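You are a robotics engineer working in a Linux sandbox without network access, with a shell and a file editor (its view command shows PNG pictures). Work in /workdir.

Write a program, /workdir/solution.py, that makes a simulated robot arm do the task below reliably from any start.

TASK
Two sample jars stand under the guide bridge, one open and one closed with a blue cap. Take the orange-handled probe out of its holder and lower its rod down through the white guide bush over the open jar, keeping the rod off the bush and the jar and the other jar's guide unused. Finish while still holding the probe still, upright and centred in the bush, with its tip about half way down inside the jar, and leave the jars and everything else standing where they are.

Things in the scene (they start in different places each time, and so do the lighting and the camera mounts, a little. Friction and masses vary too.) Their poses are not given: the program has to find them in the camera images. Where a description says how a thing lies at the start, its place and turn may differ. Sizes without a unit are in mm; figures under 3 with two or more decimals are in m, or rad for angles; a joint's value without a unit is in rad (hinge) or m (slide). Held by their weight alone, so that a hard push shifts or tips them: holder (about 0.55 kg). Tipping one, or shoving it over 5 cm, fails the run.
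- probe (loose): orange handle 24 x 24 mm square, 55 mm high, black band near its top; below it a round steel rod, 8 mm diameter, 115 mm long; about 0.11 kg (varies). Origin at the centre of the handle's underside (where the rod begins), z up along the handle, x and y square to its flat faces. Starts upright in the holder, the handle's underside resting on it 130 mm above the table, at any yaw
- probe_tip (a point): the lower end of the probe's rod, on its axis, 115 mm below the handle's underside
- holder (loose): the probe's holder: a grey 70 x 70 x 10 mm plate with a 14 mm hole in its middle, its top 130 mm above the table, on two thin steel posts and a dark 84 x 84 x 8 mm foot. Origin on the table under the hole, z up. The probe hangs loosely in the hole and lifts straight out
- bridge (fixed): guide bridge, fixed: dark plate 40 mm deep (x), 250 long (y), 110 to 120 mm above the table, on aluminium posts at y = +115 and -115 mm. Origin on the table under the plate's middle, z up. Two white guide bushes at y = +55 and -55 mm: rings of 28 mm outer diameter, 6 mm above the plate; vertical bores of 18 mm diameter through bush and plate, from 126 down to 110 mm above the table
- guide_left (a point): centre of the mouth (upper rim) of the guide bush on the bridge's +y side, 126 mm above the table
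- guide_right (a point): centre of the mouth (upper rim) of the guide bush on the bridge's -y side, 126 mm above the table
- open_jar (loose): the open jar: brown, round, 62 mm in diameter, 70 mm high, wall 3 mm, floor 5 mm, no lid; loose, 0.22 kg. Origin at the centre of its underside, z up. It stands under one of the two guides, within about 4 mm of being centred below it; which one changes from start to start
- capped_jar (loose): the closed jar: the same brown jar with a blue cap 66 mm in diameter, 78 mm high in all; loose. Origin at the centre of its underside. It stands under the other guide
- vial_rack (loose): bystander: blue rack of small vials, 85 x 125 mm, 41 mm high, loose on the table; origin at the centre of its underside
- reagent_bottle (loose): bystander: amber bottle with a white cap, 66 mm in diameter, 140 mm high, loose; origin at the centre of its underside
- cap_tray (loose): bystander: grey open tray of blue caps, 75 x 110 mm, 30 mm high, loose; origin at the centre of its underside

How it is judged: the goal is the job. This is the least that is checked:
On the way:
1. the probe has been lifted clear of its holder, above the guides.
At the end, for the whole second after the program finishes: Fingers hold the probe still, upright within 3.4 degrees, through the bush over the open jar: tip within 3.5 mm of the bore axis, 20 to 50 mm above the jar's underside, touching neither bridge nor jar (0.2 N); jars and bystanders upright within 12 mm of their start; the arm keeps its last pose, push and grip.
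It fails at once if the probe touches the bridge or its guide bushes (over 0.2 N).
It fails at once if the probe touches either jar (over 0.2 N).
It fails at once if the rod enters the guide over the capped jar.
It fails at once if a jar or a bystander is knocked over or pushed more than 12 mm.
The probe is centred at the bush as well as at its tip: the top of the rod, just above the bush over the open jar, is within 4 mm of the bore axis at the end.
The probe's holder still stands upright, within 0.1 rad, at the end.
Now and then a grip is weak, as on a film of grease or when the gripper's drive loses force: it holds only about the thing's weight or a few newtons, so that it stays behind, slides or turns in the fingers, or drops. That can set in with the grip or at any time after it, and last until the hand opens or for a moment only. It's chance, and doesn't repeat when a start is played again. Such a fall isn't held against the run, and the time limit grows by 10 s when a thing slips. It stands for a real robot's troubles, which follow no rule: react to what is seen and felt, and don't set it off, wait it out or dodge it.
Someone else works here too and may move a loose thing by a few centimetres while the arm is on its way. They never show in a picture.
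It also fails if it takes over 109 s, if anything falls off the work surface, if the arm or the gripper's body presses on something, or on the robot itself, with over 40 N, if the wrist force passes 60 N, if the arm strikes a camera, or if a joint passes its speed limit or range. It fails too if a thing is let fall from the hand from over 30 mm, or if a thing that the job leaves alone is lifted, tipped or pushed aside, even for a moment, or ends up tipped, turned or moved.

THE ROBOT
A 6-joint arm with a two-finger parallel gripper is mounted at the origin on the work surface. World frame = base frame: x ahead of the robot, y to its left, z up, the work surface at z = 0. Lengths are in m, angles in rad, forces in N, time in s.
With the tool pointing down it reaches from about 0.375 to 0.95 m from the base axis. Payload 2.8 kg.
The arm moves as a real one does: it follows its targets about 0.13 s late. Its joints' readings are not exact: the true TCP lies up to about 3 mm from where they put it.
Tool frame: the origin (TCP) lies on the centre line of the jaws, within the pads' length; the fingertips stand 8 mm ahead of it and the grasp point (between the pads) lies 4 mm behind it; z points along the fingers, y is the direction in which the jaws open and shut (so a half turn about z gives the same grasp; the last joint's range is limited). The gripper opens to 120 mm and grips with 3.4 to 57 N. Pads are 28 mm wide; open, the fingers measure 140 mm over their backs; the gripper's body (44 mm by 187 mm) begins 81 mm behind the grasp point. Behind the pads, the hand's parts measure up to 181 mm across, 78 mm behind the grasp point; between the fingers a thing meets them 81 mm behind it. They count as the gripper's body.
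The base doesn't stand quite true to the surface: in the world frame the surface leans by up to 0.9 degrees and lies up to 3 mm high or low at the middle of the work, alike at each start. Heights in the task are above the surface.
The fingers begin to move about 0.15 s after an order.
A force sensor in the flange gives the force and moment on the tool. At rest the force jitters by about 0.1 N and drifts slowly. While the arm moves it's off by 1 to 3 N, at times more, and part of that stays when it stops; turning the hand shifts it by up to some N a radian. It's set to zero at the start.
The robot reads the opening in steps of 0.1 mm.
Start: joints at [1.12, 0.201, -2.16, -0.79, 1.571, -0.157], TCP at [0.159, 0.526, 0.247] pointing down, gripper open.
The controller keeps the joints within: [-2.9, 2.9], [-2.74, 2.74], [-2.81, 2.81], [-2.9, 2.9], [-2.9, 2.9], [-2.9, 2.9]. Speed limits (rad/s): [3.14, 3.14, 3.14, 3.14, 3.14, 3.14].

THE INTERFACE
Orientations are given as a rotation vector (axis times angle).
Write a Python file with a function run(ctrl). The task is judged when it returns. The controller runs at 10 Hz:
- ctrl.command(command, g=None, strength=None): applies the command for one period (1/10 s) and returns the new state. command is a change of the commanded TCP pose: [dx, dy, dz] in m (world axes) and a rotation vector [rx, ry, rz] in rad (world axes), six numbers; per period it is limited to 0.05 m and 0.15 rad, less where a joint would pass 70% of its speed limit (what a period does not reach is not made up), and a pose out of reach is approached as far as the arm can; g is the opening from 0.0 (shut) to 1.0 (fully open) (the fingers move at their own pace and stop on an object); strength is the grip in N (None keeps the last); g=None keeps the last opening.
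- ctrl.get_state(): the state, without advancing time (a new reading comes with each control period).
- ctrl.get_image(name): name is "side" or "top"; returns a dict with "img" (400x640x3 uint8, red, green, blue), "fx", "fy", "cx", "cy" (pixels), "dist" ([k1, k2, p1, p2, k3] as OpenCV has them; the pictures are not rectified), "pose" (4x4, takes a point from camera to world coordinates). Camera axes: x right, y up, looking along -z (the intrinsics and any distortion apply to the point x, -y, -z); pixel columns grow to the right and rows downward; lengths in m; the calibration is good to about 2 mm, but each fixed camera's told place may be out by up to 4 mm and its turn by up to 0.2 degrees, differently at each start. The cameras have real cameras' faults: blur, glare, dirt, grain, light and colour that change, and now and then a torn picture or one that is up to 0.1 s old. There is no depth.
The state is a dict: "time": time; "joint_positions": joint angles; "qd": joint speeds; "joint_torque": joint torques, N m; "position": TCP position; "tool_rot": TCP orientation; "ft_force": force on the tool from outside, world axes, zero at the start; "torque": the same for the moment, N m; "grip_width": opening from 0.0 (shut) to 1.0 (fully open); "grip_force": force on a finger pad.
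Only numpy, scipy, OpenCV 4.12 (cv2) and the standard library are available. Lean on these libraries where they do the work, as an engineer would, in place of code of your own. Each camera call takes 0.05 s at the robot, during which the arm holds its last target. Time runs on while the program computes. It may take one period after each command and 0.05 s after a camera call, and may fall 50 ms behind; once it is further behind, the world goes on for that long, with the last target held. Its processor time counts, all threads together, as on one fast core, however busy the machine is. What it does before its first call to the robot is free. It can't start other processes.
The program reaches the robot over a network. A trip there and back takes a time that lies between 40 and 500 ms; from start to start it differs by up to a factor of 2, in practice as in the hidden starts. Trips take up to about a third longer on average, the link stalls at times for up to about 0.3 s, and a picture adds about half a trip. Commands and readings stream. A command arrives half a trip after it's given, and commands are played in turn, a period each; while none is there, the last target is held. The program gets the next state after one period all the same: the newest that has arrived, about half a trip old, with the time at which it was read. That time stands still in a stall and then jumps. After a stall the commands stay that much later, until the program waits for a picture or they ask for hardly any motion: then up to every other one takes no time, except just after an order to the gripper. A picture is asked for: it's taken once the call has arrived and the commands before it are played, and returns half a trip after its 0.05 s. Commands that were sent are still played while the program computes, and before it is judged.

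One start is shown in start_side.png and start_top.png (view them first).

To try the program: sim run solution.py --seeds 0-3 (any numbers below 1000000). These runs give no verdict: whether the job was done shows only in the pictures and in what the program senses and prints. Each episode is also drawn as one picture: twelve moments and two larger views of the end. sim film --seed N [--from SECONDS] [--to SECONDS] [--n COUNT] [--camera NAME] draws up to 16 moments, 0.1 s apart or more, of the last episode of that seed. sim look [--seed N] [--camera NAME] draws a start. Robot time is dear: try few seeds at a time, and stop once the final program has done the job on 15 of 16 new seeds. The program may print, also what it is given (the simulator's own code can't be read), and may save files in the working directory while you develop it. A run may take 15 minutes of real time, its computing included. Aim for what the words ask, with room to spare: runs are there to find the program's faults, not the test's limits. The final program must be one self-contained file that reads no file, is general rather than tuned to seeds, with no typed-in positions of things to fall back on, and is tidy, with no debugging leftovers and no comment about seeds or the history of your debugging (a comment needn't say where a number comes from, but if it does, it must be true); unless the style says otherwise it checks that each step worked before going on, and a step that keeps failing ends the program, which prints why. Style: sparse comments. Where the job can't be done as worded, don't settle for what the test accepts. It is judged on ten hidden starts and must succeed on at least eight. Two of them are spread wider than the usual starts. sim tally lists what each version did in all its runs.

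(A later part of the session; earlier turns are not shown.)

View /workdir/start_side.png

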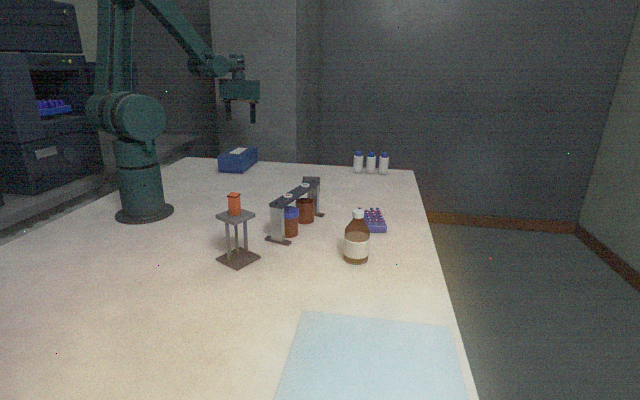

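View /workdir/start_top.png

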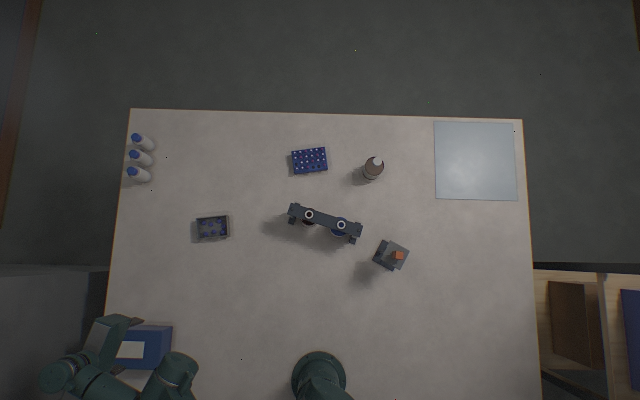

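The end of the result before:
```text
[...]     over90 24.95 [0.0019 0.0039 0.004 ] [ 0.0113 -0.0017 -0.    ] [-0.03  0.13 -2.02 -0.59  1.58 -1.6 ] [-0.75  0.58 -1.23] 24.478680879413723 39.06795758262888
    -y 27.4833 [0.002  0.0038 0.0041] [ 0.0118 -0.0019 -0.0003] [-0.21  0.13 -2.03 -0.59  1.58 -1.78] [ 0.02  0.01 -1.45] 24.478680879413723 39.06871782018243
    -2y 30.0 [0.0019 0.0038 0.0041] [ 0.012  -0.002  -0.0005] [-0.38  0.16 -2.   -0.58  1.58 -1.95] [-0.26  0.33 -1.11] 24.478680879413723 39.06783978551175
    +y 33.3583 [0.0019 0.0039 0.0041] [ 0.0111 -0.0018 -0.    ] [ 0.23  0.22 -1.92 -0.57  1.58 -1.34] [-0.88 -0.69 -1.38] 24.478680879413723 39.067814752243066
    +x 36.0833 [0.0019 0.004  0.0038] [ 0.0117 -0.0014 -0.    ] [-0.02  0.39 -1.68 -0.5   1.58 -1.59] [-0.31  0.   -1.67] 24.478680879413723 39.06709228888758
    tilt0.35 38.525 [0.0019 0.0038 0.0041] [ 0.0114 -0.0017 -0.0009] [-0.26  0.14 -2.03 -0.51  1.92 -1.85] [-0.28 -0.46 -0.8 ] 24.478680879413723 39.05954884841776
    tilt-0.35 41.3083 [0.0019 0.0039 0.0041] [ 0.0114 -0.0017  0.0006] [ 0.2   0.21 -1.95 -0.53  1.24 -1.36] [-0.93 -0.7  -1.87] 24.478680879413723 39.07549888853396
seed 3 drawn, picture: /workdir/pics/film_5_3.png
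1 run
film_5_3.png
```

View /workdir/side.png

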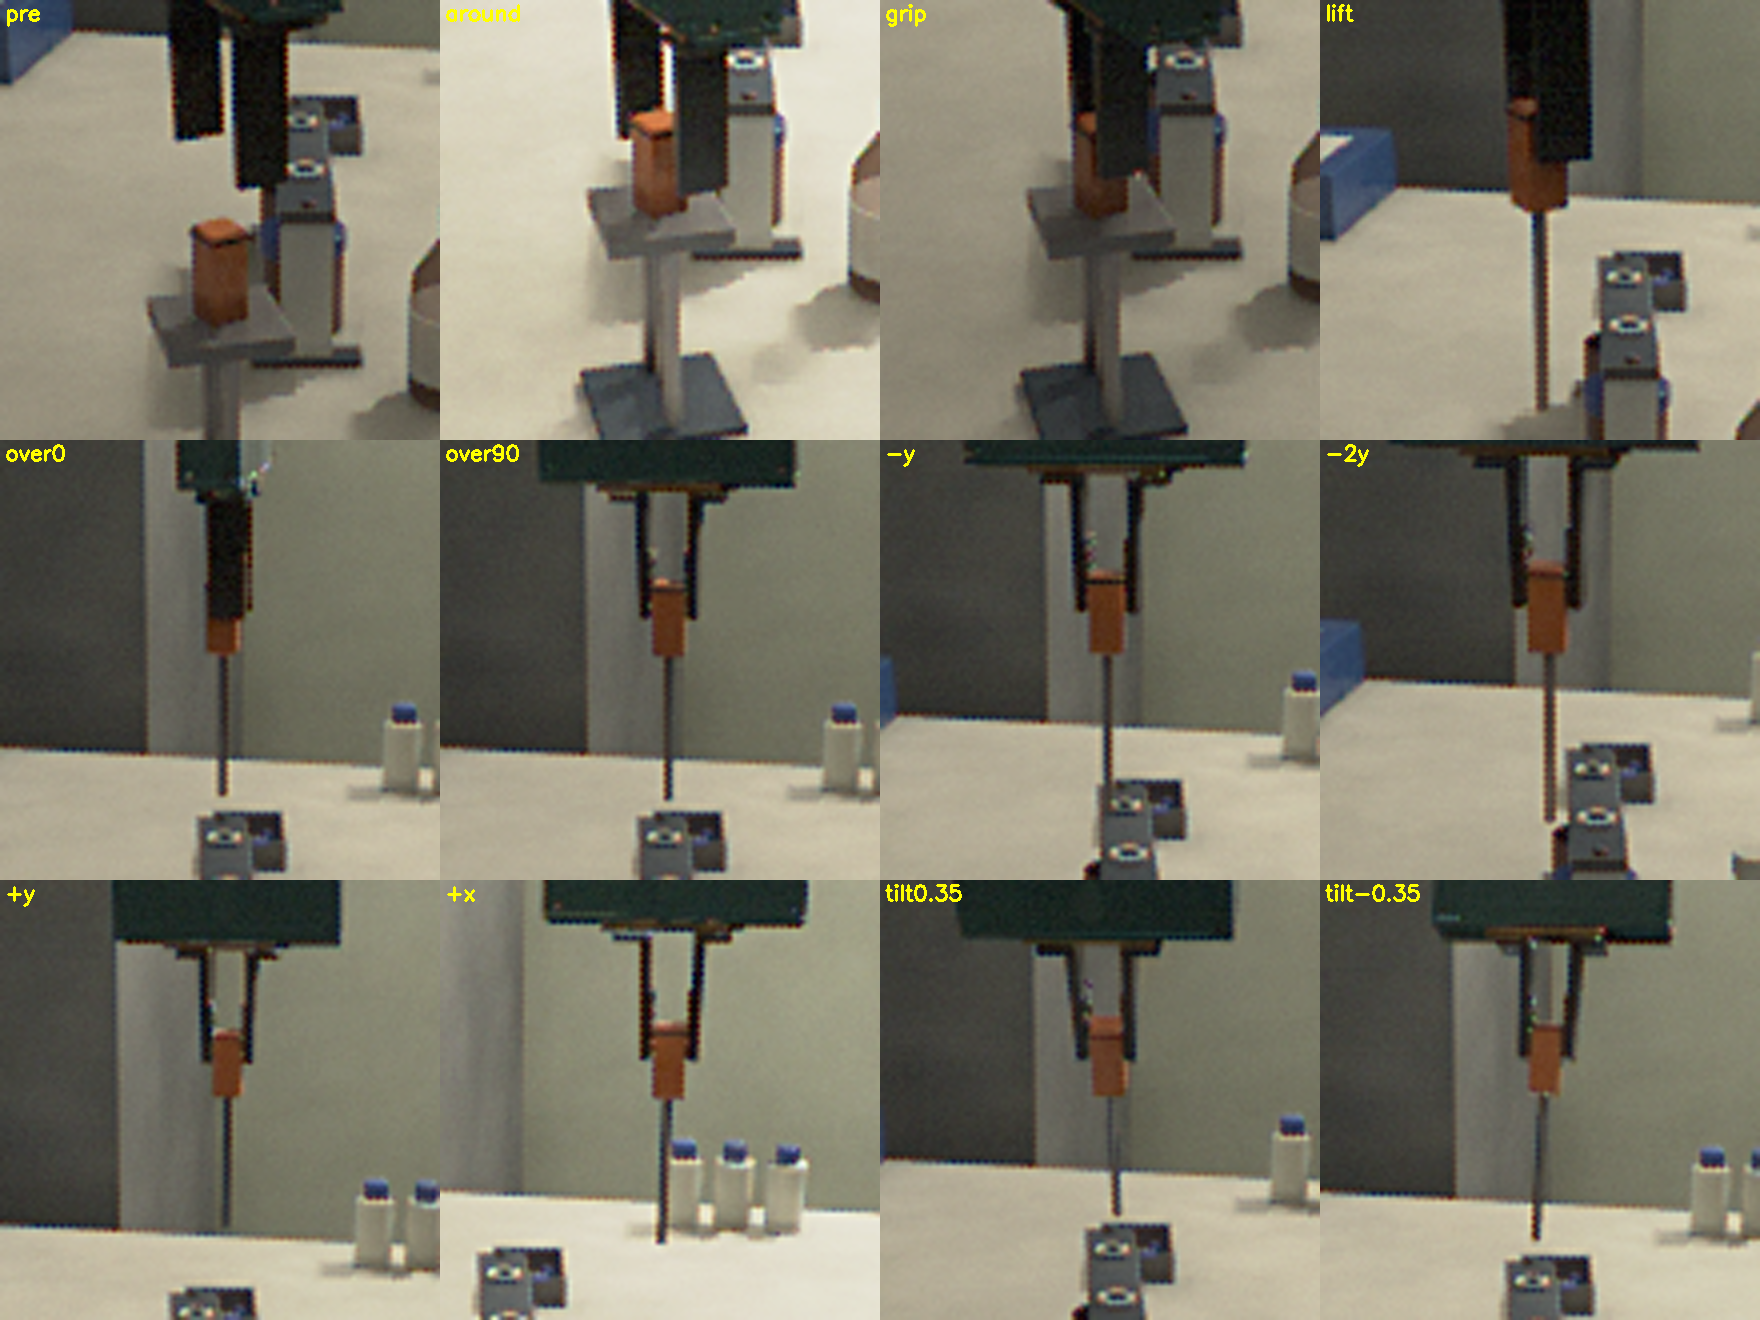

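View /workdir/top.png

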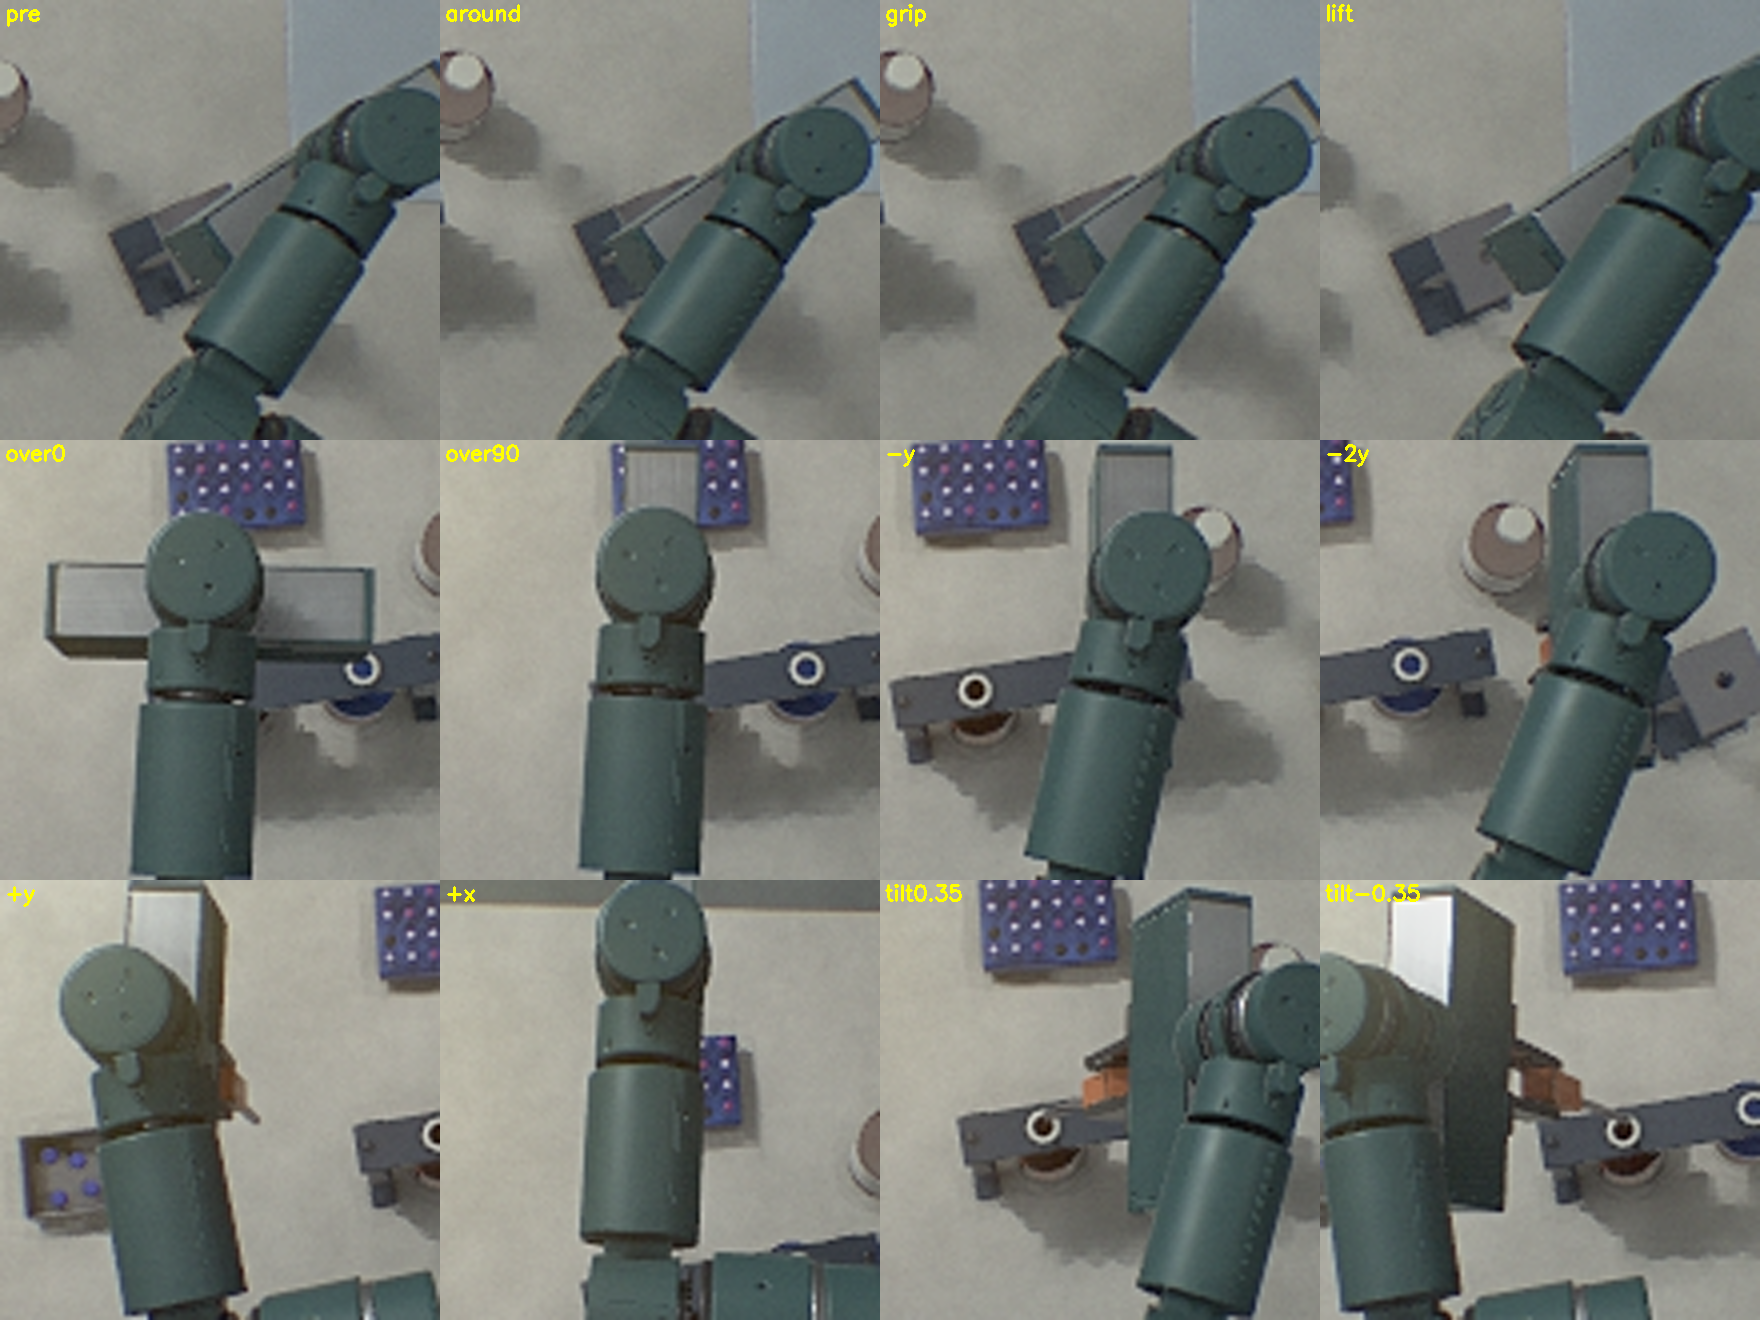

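```bash
cd /workdir; cat > solution.py <<'E'
"""Take the probe from its holder and hold it in the open jar, centred in the guide bush.

The hand grips the upright probe at a slant, so that both cameras keep the handle in sight.
All sightings go into one least-squares fit of the cameras, the bridge and the grip.
"""
from collections import namedtuple

import cv2
import numpy as np
from scipy.optimize import least_squares
from scipy.spatial.transform import Rotation as Rot

cv2.setNumThreads(1)

UP = np.array([0.0, 0.0, 1.0])
CAMERAS = ("side", "top")

# The probe's frame is at the middle of its handle: z up, y along the jaws.
HANDLE = np.array([0.012, 0.012, 0.0275])
ROD_RADIUS = 0.004
TIP = -UP * (HANDLE[2] + 0.115)
SEAT_HEIGHT = 0.130 + HANDLE[2]
BUSH_HEIGHT = 0.126
BUSH_SPACING = 0.110
FINAL_DEPTH = BUSH_HEIGHT - 0.036

SLANT = Rot.from_rotvec([0, 0.6, 0]) * Rot.from_rotvec([np.pi, 0, 0])
STROKE = 0.120
OPEN = 0.8
GRIP_FORCE, MAX_GRIP_FORCE = 40.0, 57.0
TRAVEL_HEIGHT = 0.33
ATTEMPTS = 4

COLOUR_WEIGHTS = np.array([[0.12, 0.12, 0.12], [0.7, -0.7, 0.0], [0.4, 0.4, -0.8]])
GREY_WEIGHTS = np.array([[0.3, 0.5, 0.2]])

Pose = namedtuple("Pose", "p r")
Sighting = namedtuple("Sighting", "camera pixel point tool")


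class Failure(Exception):
    """The job cannot be carried on."""


class Setback(Exception):
    """A step went wrong and can be tried again."""


def yaw(angle):
    return Rot.from_rotvec(UP * angle)


def unit(v):
    return v / np.linalg.norm(v)


def at_level(p, z):
    return np.array([p[0], p[1], z])


# ---------------------------------------------------------------- pictures

class Camera:
    def __init__(self, shot):
        pose = np.asarray(shot["pose"], float)
        self.told_axes, self.told_eye = pose[:3, :3] * [1, -1, -1], pose[:3, 3]
        self.axes, self.eye = self.told_axes, self.told_eye
        self.matrix = np.array([[shot["fx"], 0, shot["cx"]], [0, shot["fy"], shot["cy"]], [0, 0, 1.0]])
        self.dist = np.asarray(shot["dist"], float)

    def correct(self, error):
        self.eye = self.told_eye + error[:3]
        self.axes = cv2.Rodrigues(error[3:])[0] @ self.told_axes

    def project(self, points):
        local = (np.reshape(points, (-1, 3)) - self.eye) @ self.axes
        pixels = cv2.projectPoints(local, np.zeros(3), np.zeros(3), self.matrix, self.dist)[0]
        return pixels.reshape(np.shape(points)[:-1] + (2,))

    def at_height(self, pixels, z):
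        rays = cv2.undistortPoints(np.asarray(pixels, float).reshape(-1, 1, 2), self.matrix, self.dist)[:, 0]
        rays = np.c_[rays, np.ones(len(rays))] @ self.axes.T
        return self.eye + rays * (z - self.eye[2]) / rays[:, 2:]

    def pixel_size(self, points):
        return (points - self.eye) @ self.axes[:, 2] / self.matrix[0, 0]

    def box(self, pose, half):
        """Pixel outlines of the faces of a box that are turned to the camera."""
        edges = pose.r.as_matrix().T * np.reshape(half, (3, 1))
        square = np.array([[1, 1], [1, -1], [-1, -1], [-1, 1]])
        return [self.project(pose.p + out + square @ np.delete(edges, axis, 0))
                for axis in range(3) for out in (edges[axis], -edges[axis])
                if (self.eye - pose.p - out) @ out > 0]

    def disc(self, centre, radius):
        a = np.linspace(0, 2 * np.pi, 20, endpoint=False)
        return self.project(centre + radius * np.c_[np.cos(a), np.sin(a), 0 * a])


def blur(img, sigma):
    return cv2.GaussianBlur(img, (0, 0), sigma)


def sample(img, pixels):
    u, v = np.float32(pixels).reshape(-1, 2).T
    return cv2.remap(img, u[None], v[None], cv2.INTER_LINEAR)[0]


def peaks(score, floor):
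    rows, cols = np.nonzero((score == cv2.dilate(score, np.ones((9, 9)))) & (score > floor))
    return np.c_[cols, rows], score[rows, cols]


def orangeness(img):
    return img[..., 0] - np.maximum(img[..., 1], img[..., 2])


class Patch:
    """The pixels around an outline, to be compared with a drawing of what should be there."""

    def __init__(self, img, outline, margin):
        self.corner = np.floor(outline.min(0)) - margin - 3
        self.size = tuple(int(n) for n in np.ceil(outline.max(0)) + margin + 4 - self.corner)
        self.img = self.crop(img)
        self.pixels = np.dstack(np.meshgrid(*map(np.arange, self.size))) + self.corner
        self.outside = -self.depths(cv2.convexHull(np.float32(outline))[:, 0]).min(2)
        self.used = self.outside < margin
        self.background = np.zeros_like(self.img)

    def crop(self, img):
        return cv2.warpAffine(img, np.c_[np.eye(2), -self.corner], self.size, borderMode=cv2.BORDER_REPLICATE)

    def depths(self, polygon):
        normals = (np.roll(polygon, -1, 0) - polygon)[:, ::-1] * [1, -1]
        normals /= np.linalg.norm(normals, axis=1, keepdims=True) + 1e-12
        normals *= np.sign(np.sum((polygon.mean(0) - polygon) * normals))
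        return self.pixels @ normals.T - np.sum(normals * polygon, 1)

    def cover(self, polygon):
        c = np.clip(self.depths(polygon) + 0.5, 0, 1)
        if len(polygon) == 4:
            return np.clip(c[..., :2] + c[..., 2:] - 1, 0, 1).prod(2)
        return c.min(2)

    def fill_background(self, known, backdrop=None):
        """Guess what lies behind from the known pixels and from a picture of the empty place."""
        if backdrop is not None:
            empty = self.crop(backdrop) + 1
            self.background = empty * np.median(self.img[known] / empty[known], 0)
        weight = np.dstack([known.astype(float)] * 3) + 1e-6
        self.background = self.background + blur((self.img - self.background) * weight, 2) / blur(weight, 2)

    def mismatch(self, parts, weights):
        """Draw parts (lists of faces, nearest part first) in the colours that fit best."""
        clear, layers, stiffness = np.ones(self.used.shape), [], []
        for part in parts:
            faces = [self.cover(face) * clear for face in part]
            layers += [sum(faces)] + faces
            stiffness += [1e-3] + [0.5] * len(faces)
            clear = np.clip(clear - sum(faces), 0, 1)
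        basis = blur(np.dstack(layers + [clear]), 0.7)[self.used]
        wanted = (self.img - self.background * blur(clear, 0.7)[..., None])[self.used] @ weights.T
        colours = np.linalg.solve(basis.T @ basis + np.diag(stiffness + [1e-3]), basis.T @ wanted)
        return (basis @ colours - wanted).ravel()

    def align(self, parts, groups, weights):
        """Slide each group of parts to its best place; returns group 0's shift and the cost."""
        def residual(x):
            shifts = x.reshape(-1, 2)
            moved = [[face + shifts[g] for face in part] for part, g in zip(parts, groups)]
            return np.r_[self.mismatch(moved, weights), 2 * x]

        fit = least_squares(residual, np.zeros(2 * max(groups) + 2), loss="soft_l1", f_scale=10,
                            ftol=1e-4, max_nfev=12)
        return fit.x[:2], fit.cost


def find_bushes(camera, img):
    """The pair of white rings at the right spacing, from a picture taken from above."""
    step, origin = 0.0015, np.array([0.25, -0.55])
    grid = np.float32([[0, 0], [500, 0], [0, 730], [500, 730]])
    corners = camera.project(np.c_[origin + grid * step, [BUSH_HEIGHT] * 4])
    flat = cv2.warpPerspective(img.min(2), cv2.getPerspectiveTransform(np.float32(corners), grid), (500, 730))
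    radius = np.hypot(*np.mgrid[-12:13, -12:13]) * step
    ring = blur(np.float32((radius > 0.009) & (radius < 0.014)), 1.3)
    cells, score = peaks(cv2.matchTemplate(flat, ring, cv2.TM_CCOEFF_NORMED), 0.5)
    places = origin + (cells + 12) * step
    spacing = np.linalg.norm(places[:, None] - places, axis=2)
    pairs = np.where(abs(spacing - BUSH_SPACING) < 0.005, score[:, None] + score, 0)
    if not pairs.any():
        raise Setback("the guide bushes are not to be seen")
    return places[list(np.unravel_index(pairs.argmax(), pairs.shape))]


def measure_bush(camera, img, mouth, bridge):
    foot = camera.disc(mouth - UP * 0.006, 0.014)
    rim = camera.disc(mouth, 0.014)
    wall = cv2.convexHull(np.float32(np.r_[foot, rim]))[:, 0].astype(float)
    plate = camera.box(Pose(bridge.p + UP * 0.115, bridge.r), [0.020, 0.125, 0.005])
    parts = [[camera.disc(mouth, 0.009)], [rim], [wall], plate]
    shift, _ = Patch(img, wall, 3).align(parts, [0] * 4, GREY_WEIGHTS)
    return camera.project(mouth) + shift


def spot_bushes(camera, img, mouths):
    """Whole-pixel shift that lays the expected rings on bright rims with dark bores."""
    grey = img.mean(2)
    shifts = np.mgrid[-6:7, -6:7].reshape(2, -1).T

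    def brightness(mouth, radius):
        return sample(grey, camera.disc(mouth, radius) + shifts[:, None]).reshape(len(shifts), -1)

    score = 0
    for mouth in mouths:
        rim = brightness(mouth, 0.0115)
        both_sides = np.minimum(rim, np.roll(rim, rim.shape[1] // 2, 1)).mean(1)
        score = score + 2 * both_sides - brightness(mouth, 0.003).mean(1) - brightness(mouth, 0.019).mean(1)
    return shifts[np.argmax(score)]


def cap_blueness(camera, img, base):
    colours = sample(img, [camera.disc(base + UP * 0.078, r) for r in (0.018, 0.022, 0.026, 0.030)])
    return np.percentile((colours[:, 2] - colours[:, :2].mean(1)) / (colours.mean(1) + 30), 85)


def find_handle(cameras, imgs, height):
    """The place at this height that looks orange to both cameras."""
    pixels, from_top = peaks(blur(orangeness(imgs["top"]), 2), 8)
    if len(pixels):
        places = cameras["top"].at_height(pixels, height)
        side = cv2.dilate(blur(orangeness(imgs["side"]), 2), np.ones((5, 5)))
        from_side = sample(side, cameras["side"].project(places))
        score = from_top * np.clip(from_side, 0, 15)
        if score.max() > 150:
            return places[score.argmax()]
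    raise Setback("the probe's handle is not to be seen")


def spot_handle(camera, img, pose, reach):
    """Whole-pixel shift that lays the expected handle on orange."""
    faces = camera.box(pose, HANDLE)
    inner, outer = Patch(img, np.vstack(faces), 0), Patch(img, np.vstack(faces), reach)
    shape = np.float32(blur(sum(map(inner.cover, faces)), 0.7))
    shape -= shape.mean()
    contrast = cv2.matchTemplate(np.maximum(orangeness(outer.img), -5), shape, cv2.TM_CCORR) / np.sum(shape ** 2)
    _, best, _, where = cv2.minMaxLoc(contrast)
    if best < 7:
        raise Setback("the probe's handle is not where it should be")
    return np.array(where, float) - reach


def measure_standing(cameras, imgs, centre):
    """The free handle's middle in each picture, and its yaw."""
    angles = np.radians(np.arange(0, 90, 10))
    pixels, cost = {}, 0
    for name, camera in cameras.items():
        shift = spot_handle(camera, imgs[name], Pose(centre, yaw(0)), 7)
        outline = np.vstack([camera.disc(centre + UP * z, 0.017) for z in (-HANDLE[2], HANDLE[2])])
        patch = Patch(imgs[name], outline + shift, 3)
        patch.fill_background(patch.outside > 1.5)
        fits = [patch.align([[f + shift for f in camera.box(Pose(centre, yaw(a)), HANDLE)]], [0], COLOUR_WEIGHTS)
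                for a in angles]
        pixels[name] = [camera.project(centre) + shift + fine for fine, _ in fits]
        cost = cost + np.log([c for _, c in fits])
    best = np.argmin(cost)
    before, at, after = cost.take([best - 1, best, best + 1], mode="wrap")
    angle = angles[best] + angles[1] * 0.5 * (before - after) / (before - 2 * at + after)
    return {name: found[best] for name, found in pixels.items()}, angle


def measure_held(camera, img, backdrop, probe, tool, reach):
    """The pixel of the handle's middle while it is between the fingers."""
    shift = spot_handle(camera, img, probe, reach)
    near = np.sign((camera.eye - tool.p) @ tool.r.apply([0, 1, 0]))
    fingers = [camera.box(Pose(tool.p + tool.r.apply([0, 0.017 * s, -0.037]), tool.r), [0.014, 0.005, 0.045])
               for s in (near, -near)]
    parts = [[face + shift for face in part] for part in (fingers[0], camera.box(probe, HANDLE), fingers[1])]
    patch = Patch(img, np.vstack(parts[1]), 4)
    hidden = sum(patch.cover(face) for part in parts for face in part)
    patch.fill_background(cv2.dilate(hidden, np.ones((5, 5))) < 0.5, backdrop)
    fine, _ = patch.align(parts, [1, 0, 1], COLOUR_WEIGHTS)
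    return camera.project(probe.p) + shift + fine


def measure_tip(camera, img, backdrop, probe, handle_pixel):
    """The tip's pixel, found by swinging the rod about the handle; None if it does not stand out."""
    middle = camera.project(probe.p)
    ends = camera.project(probe.p + probe.r.apply(np.outer([0.27, 0.96, 1], TIP))) + handle_pixel - middle
    patch = Patch(img, np.vstack([ends[:2] + [du, 0] for du in (-14, 14)]), 0)
    seen, empty, pixels = (a[3:-3] for a in (patch.img.mean(2), patch.crop(backdrop).mean(2) + 1, patch.pixels))
    empty = empty * np.median(seen / empty, axis=1, keepdims=True)
    swings = np.arange(-12, 12, 0.1)
    along = (pixels[..., 1] - handle_pixel[1]) / (ends[2, 1] - handle_pixel[1])
    off = pixels[..., 0] - handle_pixel[0] - along * (ends[2, 0] - handle_pixel[0] + swings[:, None, None])
    cover = np.clip(0.5 + (ROD_RADIUS / camera.pixel_size(probe.p) - abs(off)) / 1.5, 0, 1)
    rest = seen - empty * (1 - cover)
    shade = cv2.blur(np.sum(rest * cover, 2) / np.sum(cover ** 2, 2), (7, 1))
    cost = np.sqrt(100 + (rest - cover * shade[..., None]) ** 2).sum(2).mean(1)
    if np.median(cost) - cost.min() < 6:
        return None
    return ends[2] + [swings[cost.argmin()], 0]


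# ---------------------------------------------------------------- scene model

class Scene:
    """Where things are in the arm's own coordinates, fitted to all the sightings."""

    SPREAD = {
        "side": [0.003] * 3 + [0.002] * 3,
        "top": [0.003] * 3 + [0.002] * 3,
        "table": [0.003, 0.007, 0.007],               # height, slopes
        "bridge": [1.0, 1.0, 10.0],                   # x, y, yaw
        "seat": [1.0, 1.0],                           # x, y of the probe in its holder
        "grip": [0.006, 0.0007, 0.008, 0.003, 0.06],  # the probe's shift and tilt in the hand
        "sheen": [0.3],                               # pixels by which shading displaces the rod
    }

    def __init__(self, cameras):
        self.cameras = cameras
        self.value = {key: np.zeros(len(spread)) for key, spread in self.SPREAD.items()}
        self.bush_pixels, self.seat_pixels, self.sightings = {}, {}, []

    def normal(self):
        return unit(np.r_[-self.value["table"][1:], 1])

    def above_table(self, xy, height):
        z = self.value["table"] @ np.r_[1, xy - self.value["bridge"][:2]]
        return np.r_[xy, z] + self.normal() * height

    def bridge(self):
        return Pose(self.above_table(self.value["bridge"][:2], 0), yaw(self.value["bridge"][2]))

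    def mouths(self):
        x, y, angle = self.value["bridge"]
        half = np.array([-np.sin(angle), np.cos(angle)]) * BUSH_SPACING / 2
        return np.array([self.above_table([x, y] + s * half, BUSH_HEIGHT) for s in (1, -1)])

    def seat(self):
        return self.above_table(self.value["seat"], SEAT_HEIGHT)

    def upright(self, heading):
        return Rot.from_rotvec(np.cross(UP, self.normal())) * yaw(heading)

    def grip(self):
        """The probe's pose in the tool frame."""
        grip, back = self.value["grip"], SLANT.inv()
        return Pose(back.apply(grip[:3]), back * Rot.from_rotvec([grip[3], grip[4], 0]))

    def probe_pose(self, tool):
        grip = self.grip()
        return Pose(tool.p + tool.r.apply(grip.p), tool.r * grip.r)

    def tool_pose(self, centre, heading):
        """The tool pose that stands the probe upright, the hand leaning towards the heading."""
        grip = self.grip()
        turn = self.upright(heading) * grip.r.inv()
        return Pose(centre - turn.apply(grip.p), turn)

    def fit(self, tool):
        """Refit everything; the arm is not exact, so sightings from near this tool pose count most."""
        spread = np.concatenate(list(self.SPREAD.values()))
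        cuts = np.cumsum([len(s) for s in self.SPREAD.values()])[:-1]
        data = {}
        for name in CAMERAS:
            own = [s for s in self.sightings if s.camera == name]
            fixed = list(self.bush_pixels[name]) + ([self.seat_pixels[name]] if self.seat_pixels else [])
            weights = [[1 / sigma] * 2 for sigma in (0.12, 0.12, 0.25)[:len(fixed)]]
            for s in own:
                sigma = 0.2 + 1.5 * np.linalg.norm(s.tool.p - tool.p) + 0.1 * (s.tool.r * tool.r.inv()).magnitude()
                weights.append([1 / sigma, 0 if s.point is TIP else 1 / sigma])
            data[name] = (np.array(fixed + [s.pixel for s in own]), np.array(weights),
                          np.reshape([s.point for s in own], (-1, 3)),
                          np.reshape([s.tool.p for s in own], (-1, 3)),
                          np.reshape([s.tool.r.as_matrix() for s in own], (-1, 3, 3)))

        def residual(x):
            self.value = dict(zip(self.SPREAD, np.split(x * spread, cuts)))
            grip = self.grip()
            standing = [self.mouths()] + ([self.seat()] if self.seat_pixels else [])
            errors = [x]
            for name, (pixels, weights, points, places, turns) in data.items():
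                self.cameras[name].correct(self.value[name])
                held = places + np.einsum("nij,nj->ni", turns, grip.p + points @ grip.r.as_matrix().T)
                errors.append(((self.cameras[name].project(np.vstack(standing + [held])) - pixels) * weights).ravel())
            return np.concatenate(errors)

        start = np.concatenate(list(self.value.values())) / spread
        residual(least_squares(residual, start, loss="soft_l1", f_scale=2, x_scale="jac", ftol=1e-4, max_nfev=25).x)


# ---------------------------------------------------------------- motion

class Arm:
    def __init__(self, ctrl):
        self.ctrl = ctrl
        self.state = ctrl.get_state()
        self.target = self.pose()

    def pose(self):
        return Pose(np.array(self.state["position"]), Rot.from_rotvec(self.state["tool_rot"]))

    def width(self):
        return self.state["grip_width"] * STROKE

    def step(self, pose, **gripper):
        change = np.r_[pose.p - self.target.p, (pose.r * self.target.r.inv()).as_rotvec()]
        self.state = self.ctrl.command(change, **gripper)
        self.target = pose

    def move(self, goal, speed=0.3, force_limit=20.0):
        """A smooth straight move that stops when it meets resistance."""
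        start, force = self.target, np.array(self.state["ft_force"])
        shift, turn = goal.p - start.p, (goal.r * start.r.inv()).as_rotvec()
        length = np.linalg.norm(shift)
        seconds = max(1.57 * length / speed, np.sqrt(length / 0.1), np.linalg.norm(turn) / 0.8, 0.3)
        for share in (1 - np.cos(np.linspace(0, np.pi, int(seconds * 10) + 2)[1:])) / 2:
            self.step(Pose(start.p + shift * share, Rot.from_rotvec(turn * share) * start.r))
            if np.linalg.norm(self.state["ft_force"] - force) > force_limit:
                raise Setback("the hand met resistance")

    def settle(self):
        for _ in range(25):
            before = self.state
            self.step(self.target)
            moved = np.linalg.norm(self.state["position"] - before["position"])
            near = np.linalg.norm(self.state["position"] - self.target.p) < 0.0005
            if self.state["time"] > before["time"] and moved < 0.0002 and (near or _ > 6):
                return

    def set_jaws(self, opening, strength=GRIP_FORCE):
        self.step(self.target, g=opening, strength=strength)
        start = self.width()
        for _ in range(30):
            time, width = self.state["time"], self.width()
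            self.step(self.target)
            arrived = abs(self.width() - opening * STROKE) < 0.002
            stopped = self.state["time"] > time and abs(self.width() - width) < 0.0002
            if arrived or (stopped and abs(width - start) > 0.01):
                return


# ---------------------------------------------------------------- the job

class Job:
    def __init__(self, ctrl):
        self.ctrl = ctrl
        self.arm = Arm(ctrl)
        self.scene = self.backdrop = self.open_side = self.heading = None

    def picture(self, name):
        img = np.float32(self.ctrl.get_image(name)["img"])
        self.arm.state = self.ctrl.get_state()
        return img

    def survey(self):
        """Find the bridge, the open jar and the probe while the arm is out of the way."""
        shots = {name: [self.ctrl.get_image(name) for _ in range(3)] for name in CAMERAS}
        cameras = {name: Camera(shots[name][0]) for name in CAMERAS}
        self.backdrop = {}
        for name in CAMERAS:
            stack = np.float32([shot["img"] for shot in shots[name]])
            levels = stack.mean((1, 2, 3), keepdims=True)
            self.backdrop[name] = np.median(stack * (levels.mean() / levels), 0)
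        scene = self.scene = Scene(cameras)
        right, left = sorted(find_bushes(cameras["top"], self.backdrop["top"]), key=lambda p: p[1])
        scene.value["bridge"] = np.r_[(left + right) / 2, np.arctan2(right[0] - left[0], left[1] - right[1])]
        for name, camera in cameras.items():
            img, mouths, bridge = self.backdrop[name], scene.mouths(), scene.bridge()
            shift = camera.axes[:, :2] @ spot_bushes(camera, img, mouths) * camera.pixel_size(mouths.mean(0))
            scene.bush_pixels[name] = [measure_bush(camera, img, m + shift, Pose(bridge.p + shift, bridge.r))
                                       for m in mouths]
        scene.fit(self.arm.pose())
        blue = [cap_blueness(cameras["top"], self.backdrop["top"], m - UP * BUSH_HEIGHT) for m in scene.mouths()]
        if abs(blue[0] - blue[1]) < 0.04:
            raise Setback("cannot tell which jar is the open one")
        self.open_side = int(np.argmin(blue))
        self.locate_probe(self.backdrop)

    def locate_probe(self, imgs):
        scene = self.scene
        centre = find_handle(scene.cameras, imgs, SEAT_HEIGHT)
        scene.seat_pixels, angle = measure_standing(scene.cameras, imgs, centre)
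        scene.value["seat"] = centre[:2]
        scene.fit(self.arm.pose())
        if self.heading is None:
            # Lean away from the top camera, and rather outwards than towards the base.
            away = unit((centre - scene.cameras["top"].eye)[:2]) + 0.2 * unit(centre[:2])
            self.heading = np.arctan2(away[1], max(away[0], 0.2))
        self.heading += (angle - self.heading + np.pi / 4) % (np.pi / 2) - np.pi / 4

    def look(self, names=CAMERAS, rod=False):
        """Sight the held probe and refit; returns how far it was from where it was expected."""
        scene, surprise = self.scene, 0
        self.arm.settle()
        for name in names:
            img, camera, tool = self.picture(name), scene.cameras[name], self.arm.pose()
            if not self.holding():
                raise Setback("the probe has left the hand")
            probe = scene.probe_pose(tool)
            pixel = measure_held(camera, img, self.backdrop[name], probe, tool, 14 if name == "side" else 4)
            scene.sightings.append(Sighting(name, pixel, np.zeros(3), tool))
            surprise = max(surprise, np.linalg.norm(pixel - camera.project(probe.p)) * camera.pixel_size(probe.p))
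            if rod and name == "side":
                tip = measure_tip(camera, img, self.backdrop[name], probe, pixel)
                if tip is not None:
                    scene.sightings.append(Sighting(name, tip, TIP, tool))
        scene.fit(self.arm.pose())
        return surprise

    def holding(self):
        return abs(self.arm.width() - 2 * HANDLE[1]) < 0.003

    def over_seat(self, height):
        return self.scene.tool_pose(self.scene.seat() + self.scene.normal() * height, self.heading)

    def over_bush(self, tip_height):
        mouth = self.scene.mouths()[self.open_side]
        return self.scene.tool_pose(mouth + self.scene.normal() * (tip_height - TIP[2]), self.heading)

    def approach(self):
        arm, goal = self.arm, self.over_seat(0.08)
        middle = (arm.target.p + goal.p) / 2
        middle = at_level(unit(middle[:2]) * max(np.linalg.norm(middle[:2]), 0.5), 0.28)
        half = Rot.from_rotvec((goal.r * arm.target.r.inv()).as_rotvec() / 2) * arm.target.r
        arm.step(arm.target, g=OPEN)
        arm.move(Pose(middle, half), 0.45)
        arm.move(goal, 0.45)
        arm.settle()
        arm.target = arm.pose()

    def pick(self):
        arm, scene = self.arm, self.scene
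        self.locate_probe({name: self.picture(name) for name in CAMERAS})
        for _ in range(ATTEMPTS):
            aimed = scene.seat()
            arm.move(self.over_seat(0.06))
            arm.move(self.over_seat(0))
            arm.settle()
            self.locate_probe({name: self.picture(name) for name in CAMERAS})
            if np.linalg.norm(scene.seat() - aimed) < 0.004:
                break
        arm.set_jaws(0)
        self.look()
        arm.move(self.over_seat(0.003))
        arm.move(self.over_seat(0.03))
        self.look(["side"])
        arm.move(self.over_seat(0.16))
        self.look(["side"])

    def insert(self):
        arm, scene = self.arm, self.scene
        self.heading = 0.1
        arm.move(self.over_bush(0.045))
        self.look(["side", "side"], rod=True)
        self.heading += np.copysign(np.pi / 2, scene.mouths()[self.open_side][1] - scene.cameras["top"].eye[1])
        arm.move(self.over_bush(0.045))
        self.look(CAMERAS * 2, rod=True)
        arm.move(self.over_bush(0.012))
        self.look(rod=True)
        for height in (0.008, -0.04, -FINAL_DEPTH):
            arm.move(self.over_bush(height), 0.05)
            self.look()


def run(ctrl):
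    job = Job(ctrl)
    job.survey()
    job.approach()
    job.pick()
    job.insert()
E
cat > hook.py <<'E'

import pickle as _pk, time as _t
np.set_printoptions(precision=2,suppress=True,linewidth=200)
_D=dict(states=[],imgs=[],tiles=[],looks=[])
class _C:
    def __init__(s,c): s.c=c
    def get_state(s): return s.c.get_state()
    def command(s,*a,**k):
        r=s.c.command(*a,**k); _D['states'].append(r); return r
    def get_image(s,n):
        r=s.c.get_image(n); _D['imgs'].append((n,r,s.c.get_state())); return r
_al=Patch.align
def _align(s,parts,groups,w):
    r=_al(s,parts,groups,w)
    _D['tiles'].append((len(_D['imgs']),s.img,s.corner,[f+r[0] for p,g in zip(parts,groups) if g==0 for f in p],r[1])); return r
Patch.align=_align
_lk=Job.look
def _look(s,*a,**k):
    sc=s.scene; old=list(map(id,sc.sightings)); r=_lk(s,*a,**k); txt=''
    for q in sc.sightings:
        if id(q) in old: continue
        p=sc.probe_pose(q.tool); c=sc.cameras[q.camera]; P=p.p+p.r.apply(q.point)
        e=(q.pixel-c.project(P))*c.pixel_size(P)*1e3
        txt+=' tip%+.1f'%e[0] if q.point is TIP else ' %s(%+.1f,%+.1f)'%(q.camera[0],*e)
    p=sc.probe_pose(s.arm.pose()); tip=p.p+p.r.apply(TIP)-sc.mouths()[s.open_side]
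    print('t%.1f sur%.1f F%.0f tip'%(s.arm.state['time'],r*1e3,s.arm.state['grip_force']),(tip*1e3).round(1),'grip',(sc.value['grip']*1e3).round(1),txt); return r
Job.look=_look
_lp=Job.locate_probe
def _loc(s,*a,**k):
    r=_lp(s,*a,**k); print('t%.1f seat'%s.ctrl.get_state()['time'],(s.scene.seat()*1e3).round(1),'head %.1f'%np.degrees(s.heading)); return r
Job.locate_probe=_loc
_cb=cap_blueness
def cap_blueness(*a):
    r=_cb(*a); _D.setdefault('blue',[]).append(round(float(r),2)); return r
_ji=Job.__init__
def _init(s,c): _ji(s,c); _J.append(s)
_J=[]; Job.__init__=_init
_run=run
def run(ctrl):
    try:
        _run(_C(ctrl))
        if '_after' in globals(): _after(_J[0])
    finally:
        v=_J[0].scene.value
        print('blue',_D.get('blue'),{k:(x*1e3).round(1).tolist() for k,x in v.items() if k not in('grip','seat')})
        _D['value']=v; f='/workdir/d/r_%.5f.pkl'%_D['imgs'][0][1]['pose'][0][3]; print(f)
        _pk.dump(_D,open(f,'wb'))
E
cat > tiles.py <<'E'
import sys,pickle,cv2,numpy as np
D=pickle.load(open(sys.argv[1],'rb')); T=[]
for t in D['tiles']:
    if T and T[-1][1] is t[1]:
        if t[4]<T[-1][4]: T[-1]=t
    else: T.append(t)
out=[]
for n,img,c,faces,cost in T:
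    s=220//max(img.shape[:2]); a=cv2.resize(np.uint8(np.clip(img,0,255))[...,::-1],None,fx=s,fy=s,interpolation=cv2.INTER_CUBIC)
    for f in faces: cv2.polylines(a,[np.int32(((f-c+.5)*s-.5)*16)],True,(0,255,0),1,cv2.LINE_AA,4)
    b=np.zeros((220,220,3),np.uint8); b[:a.shape[0],:a.shape[1]]=a; cv2.putText(b,str(n),(2,14),0,.5,(0,255,255)); out.append(b)
while len(out)%8: out.append(out[0]*0)
cv2.imwrite('o.png',np.vstack([np.hstack(out[i:i+8]) for i in range(0,len(out),8)]))
E
cat solution.py hook.py > dev.py; sim run dev.py --seeds 0; python3 tiles.py $(ls -t d/r_*|head -1)
```

View /workdir/o.png

```text
seed 0: ran (54.83 s, 1.39 s of it while the program computed)
  peaks (forces smoothed over 0.04 s; joint_speed as a share of its limit): {'wrist_N': 2.63, 'joint_speed': 0.35}
  printed:
    t5.5 seat [ 458.3 -107.4  158.9] head -62.0
    t12.4 seat [ 458.2 -107.4  158.5] head -63.1
    t16.9 seat [ 458.2 -107.4  158.8] head -63.3
    t20.7 sur4.1 F40 tip [ -58.7 -162.9 -110.3] grip [-1.   0.2  0.1  0.   0. ]  s(-0.2,+0.0) t(-0.1,-0.3)
    t23.5 sur1.4 F40 tip [ -60.5 -166.2  -78.9] grip [-0.9  0.2  1.1  0.   0. ]  s(+0.0,-0.5)
    t26.8 sur2.0 F40 tip [ -59.2 -165.    50.1] grip [-1.2  0.3  1.   0.   0. ]  s(+0.7,-0.1)
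    t31.6 sur4.4 F40 tip [ 3.4  3.4 44.4] grip [ 3.9 -0.1  0.7 -0.   3.6]  s(+0.1,+0.2) tip-0.2 s(+0.1,+0.1) tip+0.2
    t38.1 sur4.8 F40 tip [ 2.3 -3.9 46.5] grip [ 2.4 -0.3  1.7 -0.5  0.4]  s(+0.1,-0.3) tip+0.1 t(+0.1,+0.1) s(+0.1,-0.3) tip+0.1 t(+0.1,+0.1)
    t41.6 sur0.4 F40 tip [ 0.3 -0.1 11.7] grip [ 2.3 -0.4  1.8 -1.4 -0.9]  s(-0.1,-0.3) tip+0.7 t(-0.1,+0.2)
    t44.8 sur0.2 F40 tip [0.1 0.  7.9] grip [ 2.3 -0.4  1.8 -1.4 -0.9]  s(+0.1,-0.2) t(-0.1,+0.1)
    t48.8 sur1.3 F40 tip [ -0.2  -0.5 -39.9] grip [ 2.2 -0.3  1.9 -1.6 -3.5]  s(-0.4,-0.2) t(+0.1,+1.0)
    t53.1 sur2.5 F40 tip [ -0.4  -1.2 -89.8] grip [ 2.4 -0.4  2.1 -1.5 -4.1]  s(+0.1,-2.0) t(+0.3,+0.8)
    blue [0.18, 0.03] {'side': [-0.7, -2.6, 0.0, 0.1, -1.4, 0.2], 'top': [-3.1, -0.7, 0.5, -0.8, 1.5, 0.8], 'table': [-0.9, -2.5, -6.7], 'bridge': [538.7, 104.0, -438.2], 'sheen': [0.0]}
    /workdir/d/r_0.75781.pkl
seed 0 drawn, picture: /workdir/pics/film_6_0.png
1 run
```

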